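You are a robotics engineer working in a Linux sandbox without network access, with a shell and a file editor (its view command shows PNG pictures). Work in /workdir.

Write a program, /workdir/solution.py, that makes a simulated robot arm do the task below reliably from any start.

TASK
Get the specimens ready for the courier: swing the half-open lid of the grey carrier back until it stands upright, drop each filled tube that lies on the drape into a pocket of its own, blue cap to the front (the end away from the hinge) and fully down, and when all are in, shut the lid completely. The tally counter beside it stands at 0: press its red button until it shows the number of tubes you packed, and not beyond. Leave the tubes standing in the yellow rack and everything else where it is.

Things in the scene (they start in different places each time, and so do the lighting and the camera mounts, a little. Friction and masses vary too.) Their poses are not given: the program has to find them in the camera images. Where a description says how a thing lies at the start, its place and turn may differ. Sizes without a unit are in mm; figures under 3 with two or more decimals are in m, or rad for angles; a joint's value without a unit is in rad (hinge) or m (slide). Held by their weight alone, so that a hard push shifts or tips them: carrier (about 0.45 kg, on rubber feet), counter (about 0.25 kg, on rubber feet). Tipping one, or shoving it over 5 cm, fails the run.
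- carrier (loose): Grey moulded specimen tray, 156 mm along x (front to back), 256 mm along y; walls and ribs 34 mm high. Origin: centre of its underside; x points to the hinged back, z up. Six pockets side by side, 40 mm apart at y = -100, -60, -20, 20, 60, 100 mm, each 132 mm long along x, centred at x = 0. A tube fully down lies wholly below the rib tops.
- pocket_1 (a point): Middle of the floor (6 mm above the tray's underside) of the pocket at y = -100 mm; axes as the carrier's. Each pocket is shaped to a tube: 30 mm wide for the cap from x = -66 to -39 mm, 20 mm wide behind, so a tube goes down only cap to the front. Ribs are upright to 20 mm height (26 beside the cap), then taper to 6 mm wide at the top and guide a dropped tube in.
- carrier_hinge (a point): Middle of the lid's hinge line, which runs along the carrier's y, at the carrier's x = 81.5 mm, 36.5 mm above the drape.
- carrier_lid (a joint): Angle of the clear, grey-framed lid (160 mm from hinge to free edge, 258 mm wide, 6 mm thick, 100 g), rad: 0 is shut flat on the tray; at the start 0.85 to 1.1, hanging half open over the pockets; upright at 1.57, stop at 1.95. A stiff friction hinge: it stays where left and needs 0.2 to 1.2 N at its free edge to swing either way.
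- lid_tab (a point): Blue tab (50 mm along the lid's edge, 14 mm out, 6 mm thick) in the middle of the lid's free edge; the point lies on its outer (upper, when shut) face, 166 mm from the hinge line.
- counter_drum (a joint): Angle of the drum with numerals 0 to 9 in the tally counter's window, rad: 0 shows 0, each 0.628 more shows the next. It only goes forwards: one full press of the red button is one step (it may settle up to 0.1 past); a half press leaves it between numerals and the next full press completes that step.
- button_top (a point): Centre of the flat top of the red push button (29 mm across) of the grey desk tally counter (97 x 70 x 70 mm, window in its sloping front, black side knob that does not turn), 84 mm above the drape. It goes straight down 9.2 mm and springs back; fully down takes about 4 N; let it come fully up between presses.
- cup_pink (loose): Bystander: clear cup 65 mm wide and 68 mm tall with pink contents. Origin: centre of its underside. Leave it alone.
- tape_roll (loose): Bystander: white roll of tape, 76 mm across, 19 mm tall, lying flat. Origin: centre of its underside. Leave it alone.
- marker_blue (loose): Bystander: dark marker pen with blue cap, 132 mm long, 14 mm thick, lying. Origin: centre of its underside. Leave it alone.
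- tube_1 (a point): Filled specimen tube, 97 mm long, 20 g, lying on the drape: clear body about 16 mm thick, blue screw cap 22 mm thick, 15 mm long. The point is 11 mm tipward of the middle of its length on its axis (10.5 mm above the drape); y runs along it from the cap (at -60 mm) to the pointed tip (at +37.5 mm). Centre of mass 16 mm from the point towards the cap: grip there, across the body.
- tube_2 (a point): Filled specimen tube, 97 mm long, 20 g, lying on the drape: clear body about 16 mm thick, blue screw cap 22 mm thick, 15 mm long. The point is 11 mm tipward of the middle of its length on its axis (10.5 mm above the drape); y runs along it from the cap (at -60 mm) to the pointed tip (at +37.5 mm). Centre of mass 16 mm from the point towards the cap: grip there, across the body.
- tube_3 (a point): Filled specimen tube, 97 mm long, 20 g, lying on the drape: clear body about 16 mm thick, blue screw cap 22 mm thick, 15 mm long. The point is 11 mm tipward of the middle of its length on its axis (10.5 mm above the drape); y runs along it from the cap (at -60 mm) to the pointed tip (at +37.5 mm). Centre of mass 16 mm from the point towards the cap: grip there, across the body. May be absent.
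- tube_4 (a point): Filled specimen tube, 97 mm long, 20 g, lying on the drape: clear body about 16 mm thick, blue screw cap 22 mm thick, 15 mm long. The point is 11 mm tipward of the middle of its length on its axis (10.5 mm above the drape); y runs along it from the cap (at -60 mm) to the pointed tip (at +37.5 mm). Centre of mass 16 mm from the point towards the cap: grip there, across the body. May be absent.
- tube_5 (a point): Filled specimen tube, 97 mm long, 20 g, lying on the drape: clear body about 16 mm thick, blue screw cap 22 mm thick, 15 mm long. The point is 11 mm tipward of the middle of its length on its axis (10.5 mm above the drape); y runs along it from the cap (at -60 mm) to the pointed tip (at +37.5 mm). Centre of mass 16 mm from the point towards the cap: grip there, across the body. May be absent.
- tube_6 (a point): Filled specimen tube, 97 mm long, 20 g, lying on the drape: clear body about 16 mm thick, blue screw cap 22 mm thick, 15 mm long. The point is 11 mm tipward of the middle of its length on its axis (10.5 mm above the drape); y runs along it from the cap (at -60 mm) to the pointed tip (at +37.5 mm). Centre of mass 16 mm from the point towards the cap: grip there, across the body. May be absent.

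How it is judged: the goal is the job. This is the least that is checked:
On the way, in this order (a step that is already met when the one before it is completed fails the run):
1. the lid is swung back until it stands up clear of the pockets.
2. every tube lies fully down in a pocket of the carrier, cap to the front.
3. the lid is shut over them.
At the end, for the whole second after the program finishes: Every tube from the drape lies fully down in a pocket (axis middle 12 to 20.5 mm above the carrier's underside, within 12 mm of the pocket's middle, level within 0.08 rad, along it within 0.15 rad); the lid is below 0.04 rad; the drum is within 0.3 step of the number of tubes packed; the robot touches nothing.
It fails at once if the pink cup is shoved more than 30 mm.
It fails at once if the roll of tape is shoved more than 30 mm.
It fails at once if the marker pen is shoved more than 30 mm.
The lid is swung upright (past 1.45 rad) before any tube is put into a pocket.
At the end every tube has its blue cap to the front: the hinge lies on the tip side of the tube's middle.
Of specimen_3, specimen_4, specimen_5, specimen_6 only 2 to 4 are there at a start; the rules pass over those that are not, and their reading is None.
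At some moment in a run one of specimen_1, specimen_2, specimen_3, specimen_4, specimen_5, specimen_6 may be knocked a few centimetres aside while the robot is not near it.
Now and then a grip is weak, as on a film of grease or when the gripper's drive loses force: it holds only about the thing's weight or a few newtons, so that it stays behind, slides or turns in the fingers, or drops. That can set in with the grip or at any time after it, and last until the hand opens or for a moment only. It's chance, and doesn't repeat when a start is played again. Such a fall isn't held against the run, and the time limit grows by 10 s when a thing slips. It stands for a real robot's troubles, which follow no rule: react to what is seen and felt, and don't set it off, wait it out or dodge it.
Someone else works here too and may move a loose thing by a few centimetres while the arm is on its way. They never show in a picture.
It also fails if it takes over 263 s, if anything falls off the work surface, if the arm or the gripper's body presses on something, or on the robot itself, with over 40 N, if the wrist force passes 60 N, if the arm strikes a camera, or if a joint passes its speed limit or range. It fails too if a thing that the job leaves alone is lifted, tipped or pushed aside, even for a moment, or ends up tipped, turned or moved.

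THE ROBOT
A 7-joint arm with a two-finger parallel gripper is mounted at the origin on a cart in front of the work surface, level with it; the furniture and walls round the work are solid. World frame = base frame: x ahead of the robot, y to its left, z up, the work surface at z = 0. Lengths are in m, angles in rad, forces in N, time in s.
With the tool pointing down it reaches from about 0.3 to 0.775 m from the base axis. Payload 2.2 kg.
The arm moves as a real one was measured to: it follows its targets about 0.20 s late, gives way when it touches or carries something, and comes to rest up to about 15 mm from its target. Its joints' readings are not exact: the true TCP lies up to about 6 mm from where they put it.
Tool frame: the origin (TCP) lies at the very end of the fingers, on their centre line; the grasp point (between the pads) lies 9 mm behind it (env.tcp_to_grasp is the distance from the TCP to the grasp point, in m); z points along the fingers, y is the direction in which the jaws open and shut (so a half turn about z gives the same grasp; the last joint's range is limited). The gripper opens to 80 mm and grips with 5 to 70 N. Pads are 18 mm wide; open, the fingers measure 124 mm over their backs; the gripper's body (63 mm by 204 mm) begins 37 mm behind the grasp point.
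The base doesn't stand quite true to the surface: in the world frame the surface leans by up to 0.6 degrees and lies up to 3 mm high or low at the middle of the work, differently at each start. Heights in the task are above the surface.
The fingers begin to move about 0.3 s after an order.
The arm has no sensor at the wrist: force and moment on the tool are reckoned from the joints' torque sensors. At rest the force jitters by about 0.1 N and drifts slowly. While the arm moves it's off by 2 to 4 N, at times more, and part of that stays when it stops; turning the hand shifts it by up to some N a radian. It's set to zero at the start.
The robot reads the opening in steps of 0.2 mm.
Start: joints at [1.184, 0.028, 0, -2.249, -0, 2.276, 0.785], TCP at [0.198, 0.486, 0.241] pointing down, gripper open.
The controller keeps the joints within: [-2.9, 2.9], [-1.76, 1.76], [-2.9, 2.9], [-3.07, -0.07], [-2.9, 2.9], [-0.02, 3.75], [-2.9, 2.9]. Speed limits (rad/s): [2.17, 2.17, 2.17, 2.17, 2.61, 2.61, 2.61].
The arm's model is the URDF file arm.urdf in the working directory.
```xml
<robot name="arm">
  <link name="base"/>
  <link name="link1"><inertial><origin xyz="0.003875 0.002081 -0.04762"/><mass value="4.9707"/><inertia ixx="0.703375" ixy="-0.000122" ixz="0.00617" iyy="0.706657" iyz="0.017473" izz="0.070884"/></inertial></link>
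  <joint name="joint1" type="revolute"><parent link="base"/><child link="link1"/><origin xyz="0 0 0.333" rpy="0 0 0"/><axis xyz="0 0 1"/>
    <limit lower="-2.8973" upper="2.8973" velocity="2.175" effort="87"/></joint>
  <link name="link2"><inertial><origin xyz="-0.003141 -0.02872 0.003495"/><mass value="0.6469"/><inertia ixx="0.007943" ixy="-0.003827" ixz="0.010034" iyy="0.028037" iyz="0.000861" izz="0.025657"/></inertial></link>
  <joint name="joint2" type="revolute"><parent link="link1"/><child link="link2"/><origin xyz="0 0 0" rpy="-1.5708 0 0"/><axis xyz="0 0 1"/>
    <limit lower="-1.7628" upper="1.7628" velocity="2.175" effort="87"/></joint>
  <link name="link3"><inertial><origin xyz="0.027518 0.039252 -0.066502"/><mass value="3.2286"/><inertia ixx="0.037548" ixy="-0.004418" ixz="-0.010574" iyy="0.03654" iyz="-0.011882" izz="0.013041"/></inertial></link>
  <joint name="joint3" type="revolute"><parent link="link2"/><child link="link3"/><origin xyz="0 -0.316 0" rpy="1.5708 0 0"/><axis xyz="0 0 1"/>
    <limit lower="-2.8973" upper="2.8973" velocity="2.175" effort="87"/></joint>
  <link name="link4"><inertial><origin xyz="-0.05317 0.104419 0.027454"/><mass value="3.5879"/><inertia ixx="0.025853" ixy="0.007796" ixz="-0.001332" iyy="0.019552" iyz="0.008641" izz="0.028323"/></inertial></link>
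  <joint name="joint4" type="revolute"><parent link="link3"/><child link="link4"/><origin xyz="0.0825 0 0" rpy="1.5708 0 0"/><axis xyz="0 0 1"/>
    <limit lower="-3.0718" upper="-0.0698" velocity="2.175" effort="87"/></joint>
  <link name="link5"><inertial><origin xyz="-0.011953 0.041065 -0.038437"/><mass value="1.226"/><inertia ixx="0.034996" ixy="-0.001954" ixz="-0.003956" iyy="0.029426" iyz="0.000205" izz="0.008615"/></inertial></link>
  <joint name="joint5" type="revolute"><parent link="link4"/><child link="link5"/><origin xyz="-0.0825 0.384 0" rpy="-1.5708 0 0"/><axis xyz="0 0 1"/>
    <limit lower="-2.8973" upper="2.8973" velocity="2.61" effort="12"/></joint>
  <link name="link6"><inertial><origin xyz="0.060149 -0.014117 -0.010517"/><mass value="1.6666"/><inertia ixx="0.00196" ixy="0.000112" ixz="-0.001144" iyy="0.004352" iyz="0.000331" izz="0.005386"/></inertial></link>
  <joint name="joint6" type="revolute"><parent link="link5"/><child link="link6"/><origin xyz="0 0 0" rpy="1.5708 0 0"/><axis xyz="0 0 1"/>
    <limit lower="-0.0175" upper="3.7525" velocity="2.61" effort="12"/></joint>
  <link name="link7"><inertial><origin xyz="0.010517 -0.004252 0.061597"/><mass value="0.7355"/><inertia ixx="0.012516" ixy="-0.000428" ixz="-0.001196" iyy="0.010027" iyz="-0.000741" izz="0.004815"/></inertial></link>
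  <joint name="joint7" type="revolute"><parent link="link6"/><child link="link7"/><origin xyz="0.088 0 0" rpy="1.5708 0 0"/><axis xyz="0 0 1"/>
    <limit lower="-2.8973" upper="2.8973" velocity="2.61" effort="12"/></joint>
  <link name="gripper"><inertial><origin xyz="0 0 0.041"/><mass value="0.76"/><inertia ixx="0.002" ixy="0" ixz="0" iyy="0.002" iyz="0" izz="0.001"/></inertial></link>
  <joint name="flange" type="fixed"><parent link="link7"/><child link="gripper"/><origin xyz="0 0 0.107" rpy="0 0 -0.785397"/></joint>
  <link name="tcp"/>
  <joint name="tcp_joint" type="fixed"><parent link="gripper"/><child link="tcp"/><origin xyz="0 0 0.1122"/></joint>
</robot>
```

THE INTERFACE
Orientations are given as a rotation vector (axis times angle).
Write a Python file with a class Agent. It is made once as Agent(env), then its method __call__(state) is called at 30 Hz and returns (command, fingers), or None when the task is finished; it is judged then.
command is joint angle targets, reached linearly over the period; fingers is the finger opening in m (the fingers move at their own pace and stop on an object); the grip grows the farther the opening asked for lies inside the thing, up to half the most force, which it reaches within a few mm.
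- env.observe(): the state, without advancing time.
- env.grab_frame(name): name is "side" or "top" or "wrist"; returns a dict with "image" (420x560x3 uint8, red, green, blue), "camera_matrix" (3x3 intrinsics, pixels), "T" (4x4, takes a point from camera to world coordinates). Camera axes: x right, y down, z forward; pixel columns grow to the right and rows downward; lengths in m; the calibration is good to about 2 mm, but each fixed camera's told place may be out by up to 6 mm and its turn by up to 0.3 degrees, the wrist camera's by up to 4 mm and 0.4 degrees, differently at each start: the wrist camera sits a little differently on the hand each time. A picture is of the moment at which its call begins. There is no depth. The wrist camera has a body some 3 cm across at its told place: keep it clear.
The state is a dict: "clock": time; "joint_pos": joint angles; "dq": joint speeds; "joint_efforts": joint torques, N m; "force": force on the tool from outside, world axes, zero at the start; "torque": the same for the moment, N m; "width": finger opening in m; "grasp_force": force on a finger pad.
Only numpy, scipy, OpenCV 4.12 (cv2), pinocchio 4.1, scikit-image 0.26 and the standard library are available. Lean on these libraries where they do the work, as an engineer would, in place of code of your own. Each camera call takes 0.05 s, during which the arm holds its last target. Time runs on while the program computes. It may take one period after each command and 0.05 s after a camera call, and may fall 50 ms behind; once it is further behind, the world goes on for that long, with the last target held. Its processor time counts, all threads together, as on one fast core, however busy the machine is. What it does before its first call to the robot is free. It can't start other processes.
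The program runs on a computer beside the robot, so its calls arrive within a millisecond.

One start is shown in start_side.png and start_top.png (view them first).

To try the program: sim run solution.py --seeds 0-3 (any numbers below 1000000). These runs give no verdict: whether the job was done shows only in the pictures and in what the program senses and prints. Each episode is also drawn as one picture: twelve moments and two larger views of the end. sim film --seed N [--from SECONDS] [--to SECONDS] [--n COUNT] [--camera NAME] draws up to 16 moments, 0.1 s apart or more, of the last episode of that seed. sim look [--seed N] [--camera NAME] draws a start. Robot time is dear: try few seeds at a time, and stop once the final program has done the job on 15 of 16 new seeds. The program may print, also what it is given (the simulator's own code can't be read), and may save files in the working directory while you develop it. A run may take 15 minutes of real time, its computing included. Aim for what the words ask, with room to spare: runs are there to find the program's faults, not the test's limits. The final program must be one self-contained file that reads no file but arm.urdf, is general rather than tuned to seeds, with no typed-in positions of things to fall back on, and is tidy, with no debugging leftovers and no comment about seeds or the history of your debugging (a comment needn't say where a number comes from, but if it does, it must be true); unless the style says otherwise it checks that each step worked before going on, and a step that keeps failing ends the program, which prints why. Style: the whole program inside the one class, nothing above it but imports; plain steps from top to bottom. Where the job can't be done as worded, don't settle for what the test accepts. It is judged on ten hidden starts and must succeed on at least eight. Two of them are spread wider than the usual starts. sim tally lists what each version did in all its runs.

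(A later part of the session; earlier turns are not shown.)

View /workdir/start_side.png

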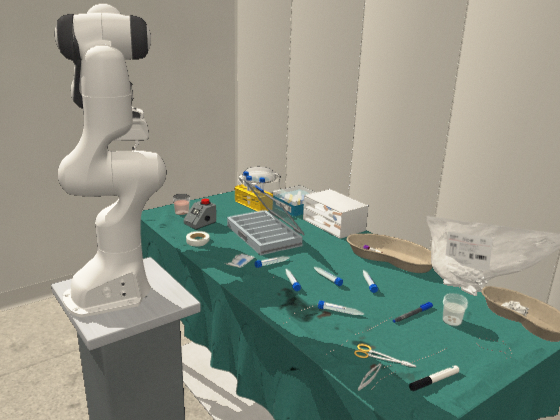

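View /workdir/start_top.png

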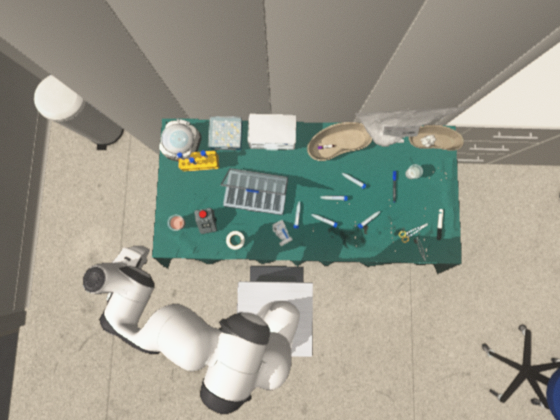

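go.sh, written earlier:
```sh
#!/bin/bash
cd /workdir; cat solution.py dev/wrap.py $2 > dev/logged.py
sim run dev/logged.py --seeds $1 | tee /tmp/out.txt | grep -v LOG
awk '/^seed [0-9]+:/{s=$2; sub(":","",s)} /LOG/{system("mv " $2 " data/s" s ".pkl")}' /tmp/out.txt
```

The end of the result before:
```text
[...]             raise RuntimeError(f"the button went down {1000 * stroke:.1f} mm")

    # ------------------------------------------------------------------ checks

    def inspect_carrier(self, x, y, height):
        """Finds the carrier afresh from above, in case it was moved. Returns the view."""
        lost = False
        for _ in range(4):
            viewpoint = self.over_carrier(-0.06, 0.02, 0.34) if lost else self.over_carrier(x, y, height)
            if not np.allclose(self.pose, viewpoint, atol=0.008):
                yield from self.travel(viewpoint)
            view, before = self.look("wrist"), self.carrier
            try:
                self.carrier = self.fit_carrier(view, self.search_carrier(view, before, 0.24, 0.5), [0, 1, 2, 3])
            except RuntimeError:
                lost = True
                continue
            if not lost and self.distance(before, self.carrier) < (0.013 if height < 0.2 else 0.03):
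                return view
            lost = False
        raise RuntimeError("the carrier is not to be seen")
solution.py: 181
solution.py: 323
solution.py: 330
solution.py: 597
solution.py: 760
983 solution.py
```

```bash
cd /workdir; cat > dev/press.py <<'E'
from off import *
for s in sys.argv[1:]:
    F,L,N=load(s); t=np.array([l[0]['clock'] for l in L]); o=[]
    for n in N:
        w=n.split()
        if w[1]=='touch_down' and float(w[2])>.07:
            l=L[np.searchsorted(t,float(w[0])+1.0)]; l0=L[np.searchsorted(t,float(w[0])-.3)]
            o.append(f"{(float(w[2])+float(w[3])-a.hand_pose(l[0])[2])*1e3:.1f}mm/{l[0]['grasp_force']:.1f}N/lat{np.linalg.norm((l[0]['force']-l0[0]['force'])[:2]):.1f}")
    B=np.array([np.fromstring(n.split('[')[1][:-1],sep=' ') for n in N if 'find_button [' in n])
    print(s,*o,'counter drift',((B[-1]-B[2])*1e3).round(1))
E
python3 dev/press.py 1 11 12 15 20 33 38
python3 - <<'E'
exec(open('dev/ed.py').read())
method('pack_next_tube','''
    def pack_next_tube(self):
        """Packs one more tube, or frees one that is shut in. Returns False once all lie in their pockets."""
        if self.lid < self.UPRIGHT - 0.10:
            yield from self.open_lid()
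        yield from self.inspect_pockets()
        before = self.filled.sum()
        if self.strays:
            yield from self.rescue(self.strays[0])
        else:
            tube = yield from self.choose_tube()
            if tube is None:
                yield from self.confirm_all_packed()
                return False
            if self.shut_in(tube, self.HALF_OPEN):
                yield from self.lower_lid(self.HALF_OPEN)
                yield from self.rise(0.24)
                yield from self.pick(tube)
                yield from self.set_down()
                return True
            yield from self.pick(tube)
            yield from self.drop_in_pocket()
        yield from self.inspect_pockets()
        if self.filled.sum() <= before:
            raise RuntimeError("the tube does not lie fully down in a pocket")
        self.expect_pairs = False
        return True
''')
method('look_for_tubes','''
    def choose_tube(self):
        """The loose tube that is easiest to grip. If none shows, the arm goes aside in case it hides one."""
        for viewpoint in (self.pose, np.r_[self.home[:3], self.pose[3]]):
            yield from self.travel(viewpoint)
            view = self.look("top")
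            tubes = [tube for tube in self.find_loose_tubes(view) if not self.disproved(tube)]
            if tubes:
                self.clutter = self.find_clutter(view, [0, 0], self.REACH + 0.05)
                costs = [self.plan_grip(tube, self.clutter)[0] + self.distance(tube, self.carrier) for tube in tubes]
                return tubes[np.argmin(costs)]
        return None
''')
rep('''max(expected, 1):
''','''max(expected, 1):
            self.expect_pairs = True
''')
rep('''        self.misses = []''','''        self.expect_pairs = False  # set when tubes go missing, as two that touch look like one wide bar
        self.misses = []''')
method('find_tubes','''
    def find_tubes(self, view, z, contrast=0.3):
        """Poses of the caps from which a pale bar of a tube's size leads away."""
        yaws = np.radians(np.arange(360))
        across = np.array([-0.004, 0, 0.004, -0.013, 0.013, -0.033, 0.033])
        bars = (1j * across - np.linspace(0.013, 0.072, 16)[:, None]) * np.exp(1j * yaws)[:, None, None]
        bars = np.stack([bars.real, bars.imag, np.zeros(bars.shape)], axis=-1)
        tubes = []
        for cap in self.find_caps(view, z):
            pale = self.sample(view, "pale", cap + bars)
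            body = pale[..., :3].mean(axis=-1)
            ridge = body - pale[..., 3:5].max(axis=-1)
            if self.expect_pairs:
                ridge = np.fmax(ridge, 0.6 * (body - np.minimum(pale[..., 3:5], pale[..., 5:]).max(axis=-1)))
            score, paleness = (ndimage.gaussian_filter1d(values.mean(axis=1), 2.5, mode="wrap") for values in
                               (np.clip(np.nan_to_num(ridge), -0.2, 0.8), np.nan_to_num(body, nan=np.nanmedian(pale))))
            best = np.argmax(score + 2 * paleness * (score > score.max() - 0.3))  # tubes are paler than lit ribs
            if score[best] > contrast:
                tubes.append(np.r_[cap, yaws[best]])
        return tubes
''')
rep('''        side = np.sign(x - self.SEAT_X)
        yield from self.push(self.over_carrier(x + side * 0.030, y, 0), self.over_carrier(self.SEAT_X + side * 0.016, y, 0),
                             self.WALL_TOP + (0.003 if side < 0 else -0.008), self.WALL_TOP + 0.012)
''','''        side = np.sign(x - self.SEAT_X)
        start, end = self.over_carrier(x + side * 0.030, y, 0), self.over_carrier(self.SEAT_X + side * 0.014, y, 0)
        yield from self.push(start, end, self.WALL_TOP + (0.003 if side < 0 else -0.008), self.WALL_TOP + 0.012)
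''')
rep('self.creep(highest + 0.02 - lowest, lambda force: self.state["grasp_force"] > 0.3 or force > 6)','self.creep(highest + 0.02 - lowest)')
rep('self.creep(0.04, lambda force: force > 5)','self.creep(0.04, pad_force=np.inf)')
method('creep','''
    def creep(self, depth, pad_force=0.3, speed=0.025):
        """Lowers the hand until the pads or the arm feel something. Returns that height, or None."""
        force = self.state["force"][2]
        for _ in range(int(depth / speed / self.PERIOD)):
            yield from self.follow([self.pose - [0, 0, speed * self.PERIOD, 0]])
            if self.state["grasp_force"] > pad_force or self.state["force"][2] > force + 8:
                self.halt()
                return self.pose[2] - self.level
        return None
''')
rep('''self.creep(
            depth, lambda force: self.state["grasp_force"] > pad_force or force > 6 + pad_force, speed)''','self.creep(depth, pad_force, speed)')
i=s.index('    def press_button'); j=s.index('    # ------------------------------------------------------------------ checks')
s=s[:i]+'''    def press_button(self):
        """One press, counted only if the button is felt to go its whole stroke; the fingers then lift clear."""
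        above = yield from self.hover_over_button()
        yield from self.move(self.at_height(above, self.BUTTON_TOP + 0.012), settle=0.1)
        top = yield from self.touch_down(0.025, speed=0.02)
        for share in self.ramp(0, 1, 0.7):
            self.press_force = 7.0 * share
            yield from self.follow([self.at_height(above, top - share * self.BUTTON_STROKE)])
        yield from self.wait(0.35)
        stroke = top - (self.hand_pose()[2] - self.level)
        self.press_force = 0.0
        yield from self.rise(0.125)
        if abs(stroke - self.BUTTON_STROKE) > 0.002:
            raise RuntimeError(f"the button went down {1000 * stroke:.1f} mm")

    def hover_over_button(self):
        """Centres the fingers above the button, turned clear of what stands near. Returns that pose."""
        z = self.carrier[2] + self.BUTTON_TOP - 0.004
        for camera, viewpoint in (("wrist", self.pose), ("top", self.pose), ("top", self.home)):
            yield from self.travel(np.r_[viewpoint[:3], self.pose[3]])
            button = self.find_button(self.look(camera), z)
            if button is not None:
                break
        for _ in range(4):
            if button is None:
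                raise RuntimeError("the red button is not to be seen")
            columns = self.obstacles()
            columns = columns[np.linalg.norm(columns[:, :2] - button[:2], axis=1) > 0.08]
            poses = [np.r_[button, np.arctan2(button[1], button[0]) + turn] for turn in (2.6, 3.0, 2.2, 3.4, 1.8, 1.4)]
            above = self.at_height(min(poses, key=lambda pose: self.overlap(pose - [0, 0, 0.01, 0], 0, columns)), 0.125)
            yield from self.travel(above, columns)
            button = self.find_button(self.look("wrist"), z)
            if button is not None and self.distance(button, above) < 0.003:
                return above
        raise RuntimeError("the fingers could not be lined up with the button")

'''+s[j:]
rep('''        tab = self.on_plane(view, self.project(view, self.to_world(self.carrier, self.lid_point(self.lid, 0.167))), z)
''','''        tab = self.to_world(self.carrier, self.lid_point(self.lid, 0.167))
        tab = self.on_plane(view, self.project(view, tab), z)
''')
rep('''  # end of the forearm
''','''  # end of the forearm
        if self.holding():
            boxes.append((hand, -0.005, 0, 0.062, 0.018, 0.0))
''')
rep('(self.REACH + 0.005) / radius','(self.REACH + 0.012) / radius')
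rep('''            cost += 600 * depth + 5 * (skew != 0 and swept.any()) + turn_cost * max(abs(grip[3] - self.pose[3]) - 1, 0)
''','''            cost += 600 * depth + 5 * (skew != 0 and swept.any())
            cost += turn_cost * max(abs(grip[3] - self.pose[3]) - 1, 0)
''')
save()
E
cat > dev/injC.py <<'E'

Logged=Agent
class Agent(Logged):
    k=0
    def drop_in_pocket(s):
        s.k+=1
        if s.k not in (1,3):
            yield from super().drop_in_pocket(); return
        if s.k==1: g=s.over_carrier(-.03,-.158,0); s.report('INJECT by wall')
        else:
            yield from s.travel(s.at_height(s.pose,.2)); t=[t for t in s.find_loose_tubes(s.look('top')) if s.distance(t,s.pose)>.1][0]
            p=s.to_world(t,[-.03,.045,0]); g=np.r_[p,s.wrist_yaw(p,t[3])]; s.report('INJECT by tube')
        yield from s.travel(s.at_height(g,.06)); yield from s.creep(.057,pad_force=99); yield from s.set_fingers(.021); yield from s.rise(.06)
        e=.041 if s.k==1 else .048
        yield from s.push(np.r_[s.to_world(g,[0,.036,0]),g[3]],np.r_[s.to_world(g,[0,.046-e,0]),g[3]],.002,.015)
E
dev/go.sh 22 dev/injC.py
```

```text
1 9.6mm/4.3N/lat3.0 9.3mm/4.3N/lat1.9 9.4mm/4.2N/lat3.3 9.4mm/3.9N/lat1.6 9.3mm/4.3N/lat2.5 9.7mm/4.1N/lat1.5 counter drift [0.6 0.3 0. ]
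11 9.1mm/4.9N/lat4.8 9.1mm/4.8N/lat1.6 9.3mm/4.5N/lat2.6 9.3mm/3.8N/lat1.5 9.4mm/4.3N/lat0.8 9.5mm/3.9N/lat1.3 counter drift [0.3 0.8 0. ]
12 9.2mm/4.7N/lat1.5 9.4mm/4.2N/lat2.3 9.7mm/3.9N/lat0.8 9.4mm/3.8N/lat1.9 counter drift [0.2 0.1 0. ]
15 9.5mm/4.7N/lat3.9 9.6mm/4.7N/lat3.2 9.2mm/5.0N/lat1.2 9.7mm/4.3N/lat2.2 counter drift [0.1 0.1 0. ]
20 9.1mm/4.9N/lat2.7 8.9mm/5.2N/lat1.9 9.0mm/4.9N/lat4.0 9.0mm/5.0N/lat2.6 counter drift [0.2 0.4 0. ]
33 9.6mm/4.0N/lat0.6 9.1mm/5.3N/lat3.7 9.5mm/4.6N/lat0.8 9.5mm/4.7N/lat2.1 counter drift [0.4 0.8 0. ]
38 9.5mm/3.6N/lat0.3 9.5mm/3.9N/lat2.9 9.4mm/4.0N/lat2.1 9.6mm/4.0N/lat0.8 9.4mm/4.0N/lat0.3 9.6mm/3.9N/lat2.6 counter drift [0.9 1.7 0. ]
seed 22: ran (145.84 s, 0.86 s of it while the program computed)
  peaks (forces smoothed over 0.04 s; joint_speed as a share of its limit): {'wrist_N': 11.86, 'joint_speed': 0.7}
  printed:
    22 s, INJECT by wall.
    35 s, pack next tube: the tube does not lie fully down in a pocket.
    36 s, pack next tube: the tube is not where it was seen.
    39 s, pack next tube: the tube is not where it was seen.
    54 s, the carrier's outline is not to be seen.
    69 s, INJECT by tube.
    82 s, pack next tube: the tube does not lie fully down in a pocket.
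    91 s, the carrier's outline is not to be seen.
    98 s, pack next tube: the tube is not where it was seen.
    109 s, the carrier's outline is not to be seen.
    120 s, pack next tube: 3 of 4 tubes are packed and no other shows.
    125 s, pack next tube: 3 of 4 tubes are packed and no other shows.
    130 s, pack next tube: 3 of 4 tubes are packed and no other shows.
    134 s, pack next tube: 3 of 4 tubes are packed and no other shows.
    139 s, pack next tube: 3 of 4 tubes are packed and no other shows.
    144 s, pack next tube: 3 of 4 tubes are packed and no other shows.
    Giving up: 'pack next tube' failed 6 times, lastly because 3 of 4 tubes are packed and no other shows.
seed 22 drawn, picture: /workdir/pics/film_16_22.png
1 run
```

```bash
cd /workdir; python3 dev/pickf.py 22:35t,36.3,39,54,82t,85,96t,98,117.5t
```

View /tmp/m.png

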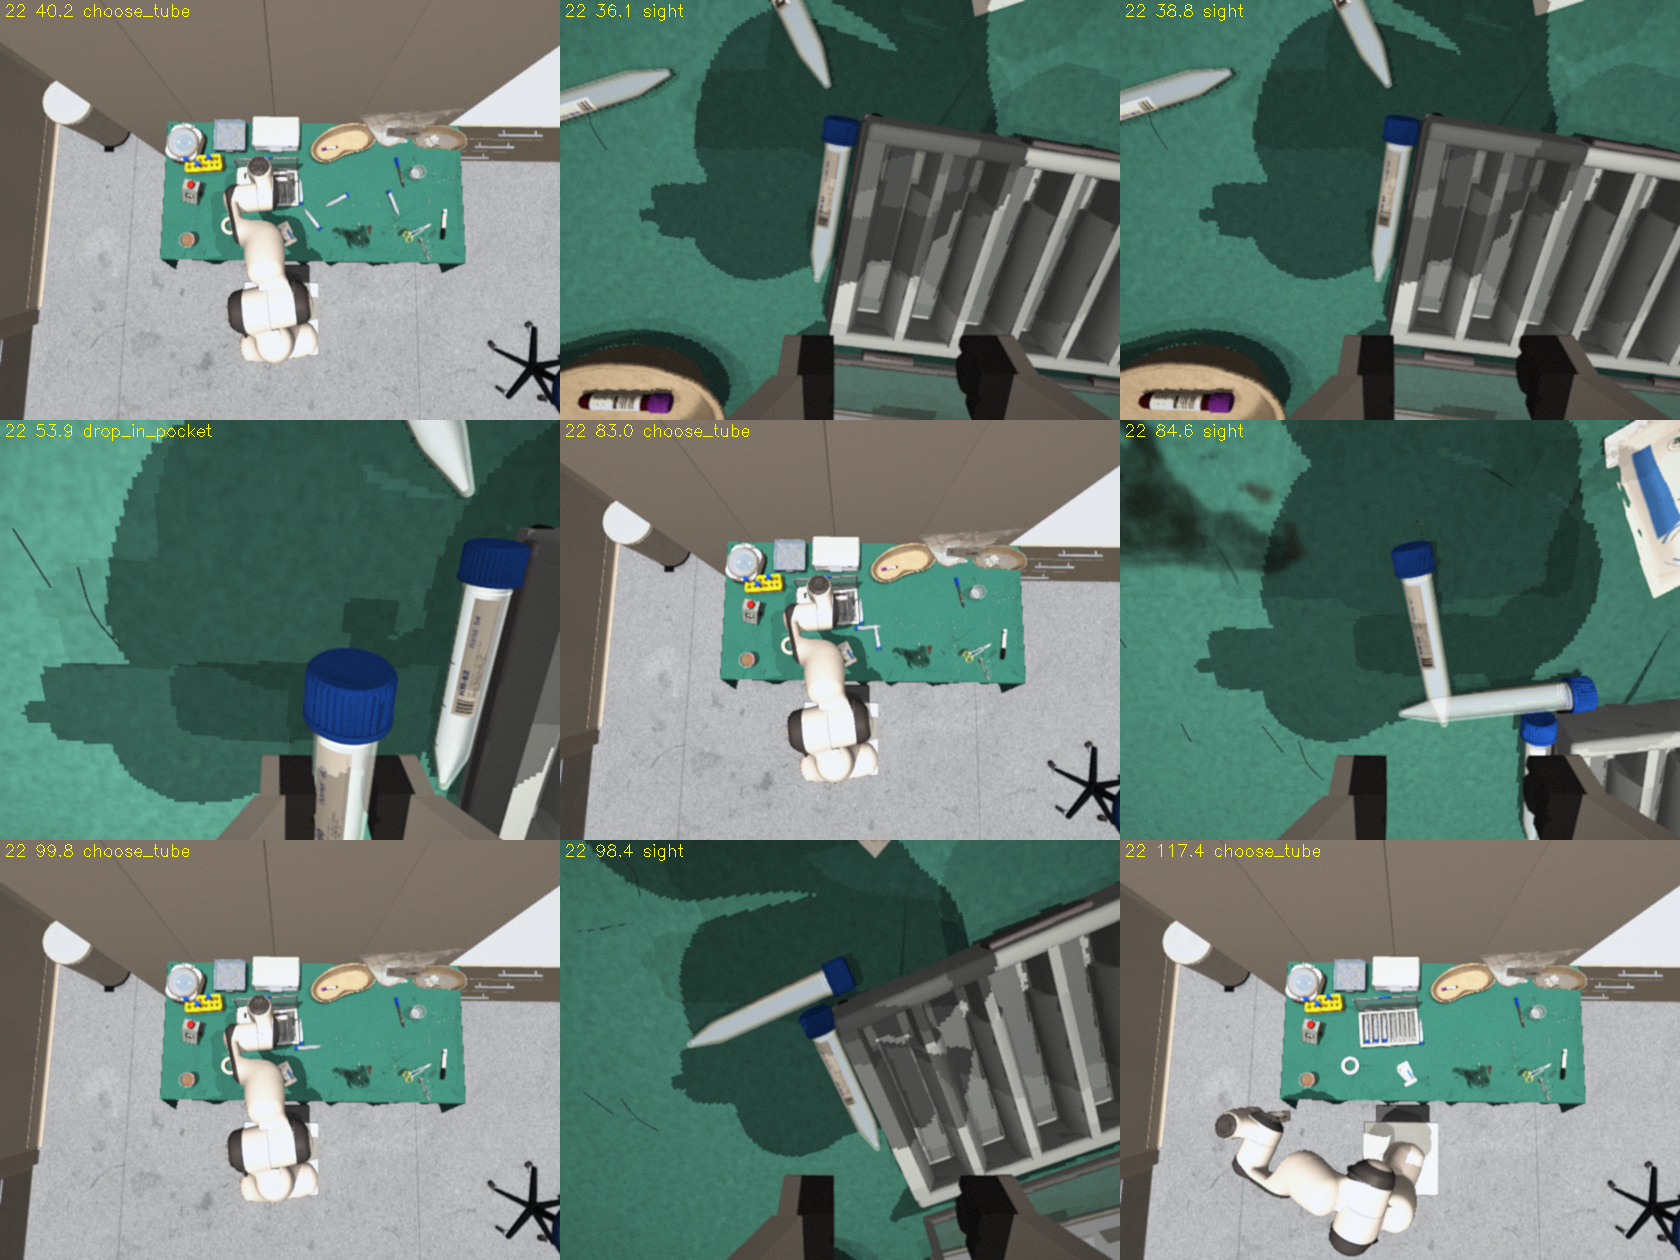

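```bash
cd /workdir; python3 - <<'E'
exec(open('dev/ed.py').read())
method('sort_carried_tubes','''
    def sort_carried_tubes(self, view):
        """Which pockets hold a tube fully down, cap to the front, and the tubes that lie astray on the tray."""
        filled, strays = np.zeros(len(self.POCKETS_Y), bool), []
        on_ribs = self.carrier[2] + self.WALL_TOP + self.CAP_RADIUS
        for tube in self.find_tubes(view, self.carrier[2] + self.SEAT_Z, contrast=-np.inf):
            # A cap that is not fully down is nearer and tilted, so it looks much bigger.
            area = np.sum(self.sample(view, "blue", self.grid(tube, 0.017, 0.0005, tube[2])) > 0.14) * 0.0005 ** 2
            raised = area > 1.33 * 2 * self.CAP_RADIUS * self.CAP_LENGTH
            pocket = self.pocket_under(tube, 0.007)
            stray = np.r_[self.on_plane(view, self.project(view, tube[:3]), on_ribs - 0.008)[:2], on_ribs, tube[3]]
            body = self.to_world(stray, [-self.CAP_TO_GRIP, 0, 0])
            if pocket is not None and not raised and -0.063 < self.to_local(self.carrier, tube[:3])[0] < -0.044:
                filled[pocket] = True
            elif self.on_carrier(tube[:3], 0.0) or raised and self.on_carrier(body, 0.0):
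                strays.append(stray)
        return filled, strays
''')
rep('''            self.expect_pairs = True
''','''            self.expect_pairs, self.misses = True, []
''')
save()
E
python3 - <<'E'
import sys; sys.path.insert(0,'dev')
from off import *
F=load(22)[0]; replay(F[0]); replay(F[1]); a.survey()
for f in F:
    t=f['st']['clock']
    if t>34 and t<126 and f['by'] in('choose_tube','sight','inspect_carrier'):
        v=replay(f); a.pose=v['hand']; a.opening=.04; o=[]
        if f['by']=='inspect_carrier': print(round(t,1),a.sort_carried_tubes(v)); continue
        for a.expect_pairs in (True,False): T=a.find_loose_tubes(v); o.append([x[[0,1,3]].round(3).tolist() for x in T])
        print(round(t,1),f['by'],*o)
        if abs(t-36.1)<.2:
            c=a.find_clutter(v,T[0],.17); t0=time.time(); print(a.plan_grip(T[0],c),a.plan_nudge(T[0],c),time.time()-t0)
E
```

```text
34.7 (array([False, False, False, False, False, False]), [])
34.7 (array([False, False, False, False, False, False]), [])
36.1 sight [[0.504, -0.09, 3.211]] [[0.504, -0.09, 3.194]]
(np.float64(7.8000000000001), array([ 0.5401, -0.088 , -0.0018,  3.194 ]), np.float64(0.038), np.float64(0.013000000000000168)) None 0.6606557369232178
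37.4 (array([False, False, False, False, False, False]), [])
38.8 sight [[0.504, -0.09, 3.211]] [[0.504, -0.09, 3.194]]
40.1 (array([False, False, False, False, False, False]), [])
40.2 choose_tube [[0.562, -0.477, 0.384], [0.546, -0.294, 5.201], [0.506, -0.089, 3.491], [0.394, -0.169, 3.77]] [[0.562, -0.477, 0.384], [0.546, -0.294, 5.201], [0.394, -0.169, 3.77]]
44.5 sight [[0.54, -0.293, 5.201]] [[0.54, -0.293, 5.201]]
55.4 (array([False, False, False, False, False, False]), [])
60.1 (array([False, False, False, False, False,  True]), [])
60.2 (array([False, False, False, False, False,  True]), [])
60.2 choose_tube [[0.562, -0.477, 0.384], [0.394, -0.168, 3.77]] [[0.562, -0.477, 0.384], [0.394, -0.168, 3.77]]
63.4 sight [[0.554, -0.481, 0.401]] [[0.554, -0.481, 0.401]]
82.2 (array([False, False, False, False, False,  True]), [array([ 0.4834, -0.0523,  0.0488,  2.81  ])])
82.9 (array([False, False, False, False, False,  True]), [])
83.0 choose_tube [[0.506, -0.091, 3.491], [0.485, -0.067, 1.641], [0.395, -0.167, 3.299]] [[0.485, -0.067, 1.641], [0.395, -0.167, 3.299]]
84.6 sight [[0.392, -0.168, 3.316], [0.477, -0.068, 1.658], [0.501, -0.091, 1.204]] [[0.392, -0.168, 3.316], [0.477, -0.068, 1.658]]
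92.3 (array([False, False, False, False, False,  True]), [])
97.0 (array([False, False, False, False,  True,  True]), [array([ 0.4836, -0.0526,  0.0488,  2.81  ])])
97.0 (array([False, False, False, False,  True,  True]), [array([ 0.4837, -0.053 ,  0.048 ,  2.81  ])])
98.4 sight [[0.481, -0.068, 1.676], [0.503, -0.09, 3.229]] [[0.481, -0.068, 1.676], [0.503, -0.09, 3.229]]
99.8 (array([False, False, False, False,  True,  True]), [])
99.8 choose_tube [[0.506, -0.091, 3.491], [0.485, -0.067, 1.641]] [[0.485, -0.067, 1.641]]
101.9 sight [[0.478, -0.068, 1.676]] [[0.478, -0.068, 1.676]]
110.2 (array([False, False, False, False, False,  True]), [array([0.5103, 0.1046, 0.048 , 5.1836])])
114.8 (array([False, False, False,  True,  True,  True]), [])
114.9 (array([False, False, False,  True,  True,  True]), [])
115.0 choose_tube [[0.506, -0.091, 3.491]] []
117.4 choose_tube [] []
119.8 (array([False, False, False,  True,  True,  True]), [])
119.8 (array([False, False, False,  True,  True,  True]), [])
119.9 choose_tube [[0.506, -0.091, 3.508]] []
122.3 choose_tube [] []
124.7 (array([False, False, False,  True,  True,  True]), [])
124.7 (array([False, False, False,  True,  True,  True]), [])
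124.8 choose_tube [[0.506, -0.091, 3.508]] []
```

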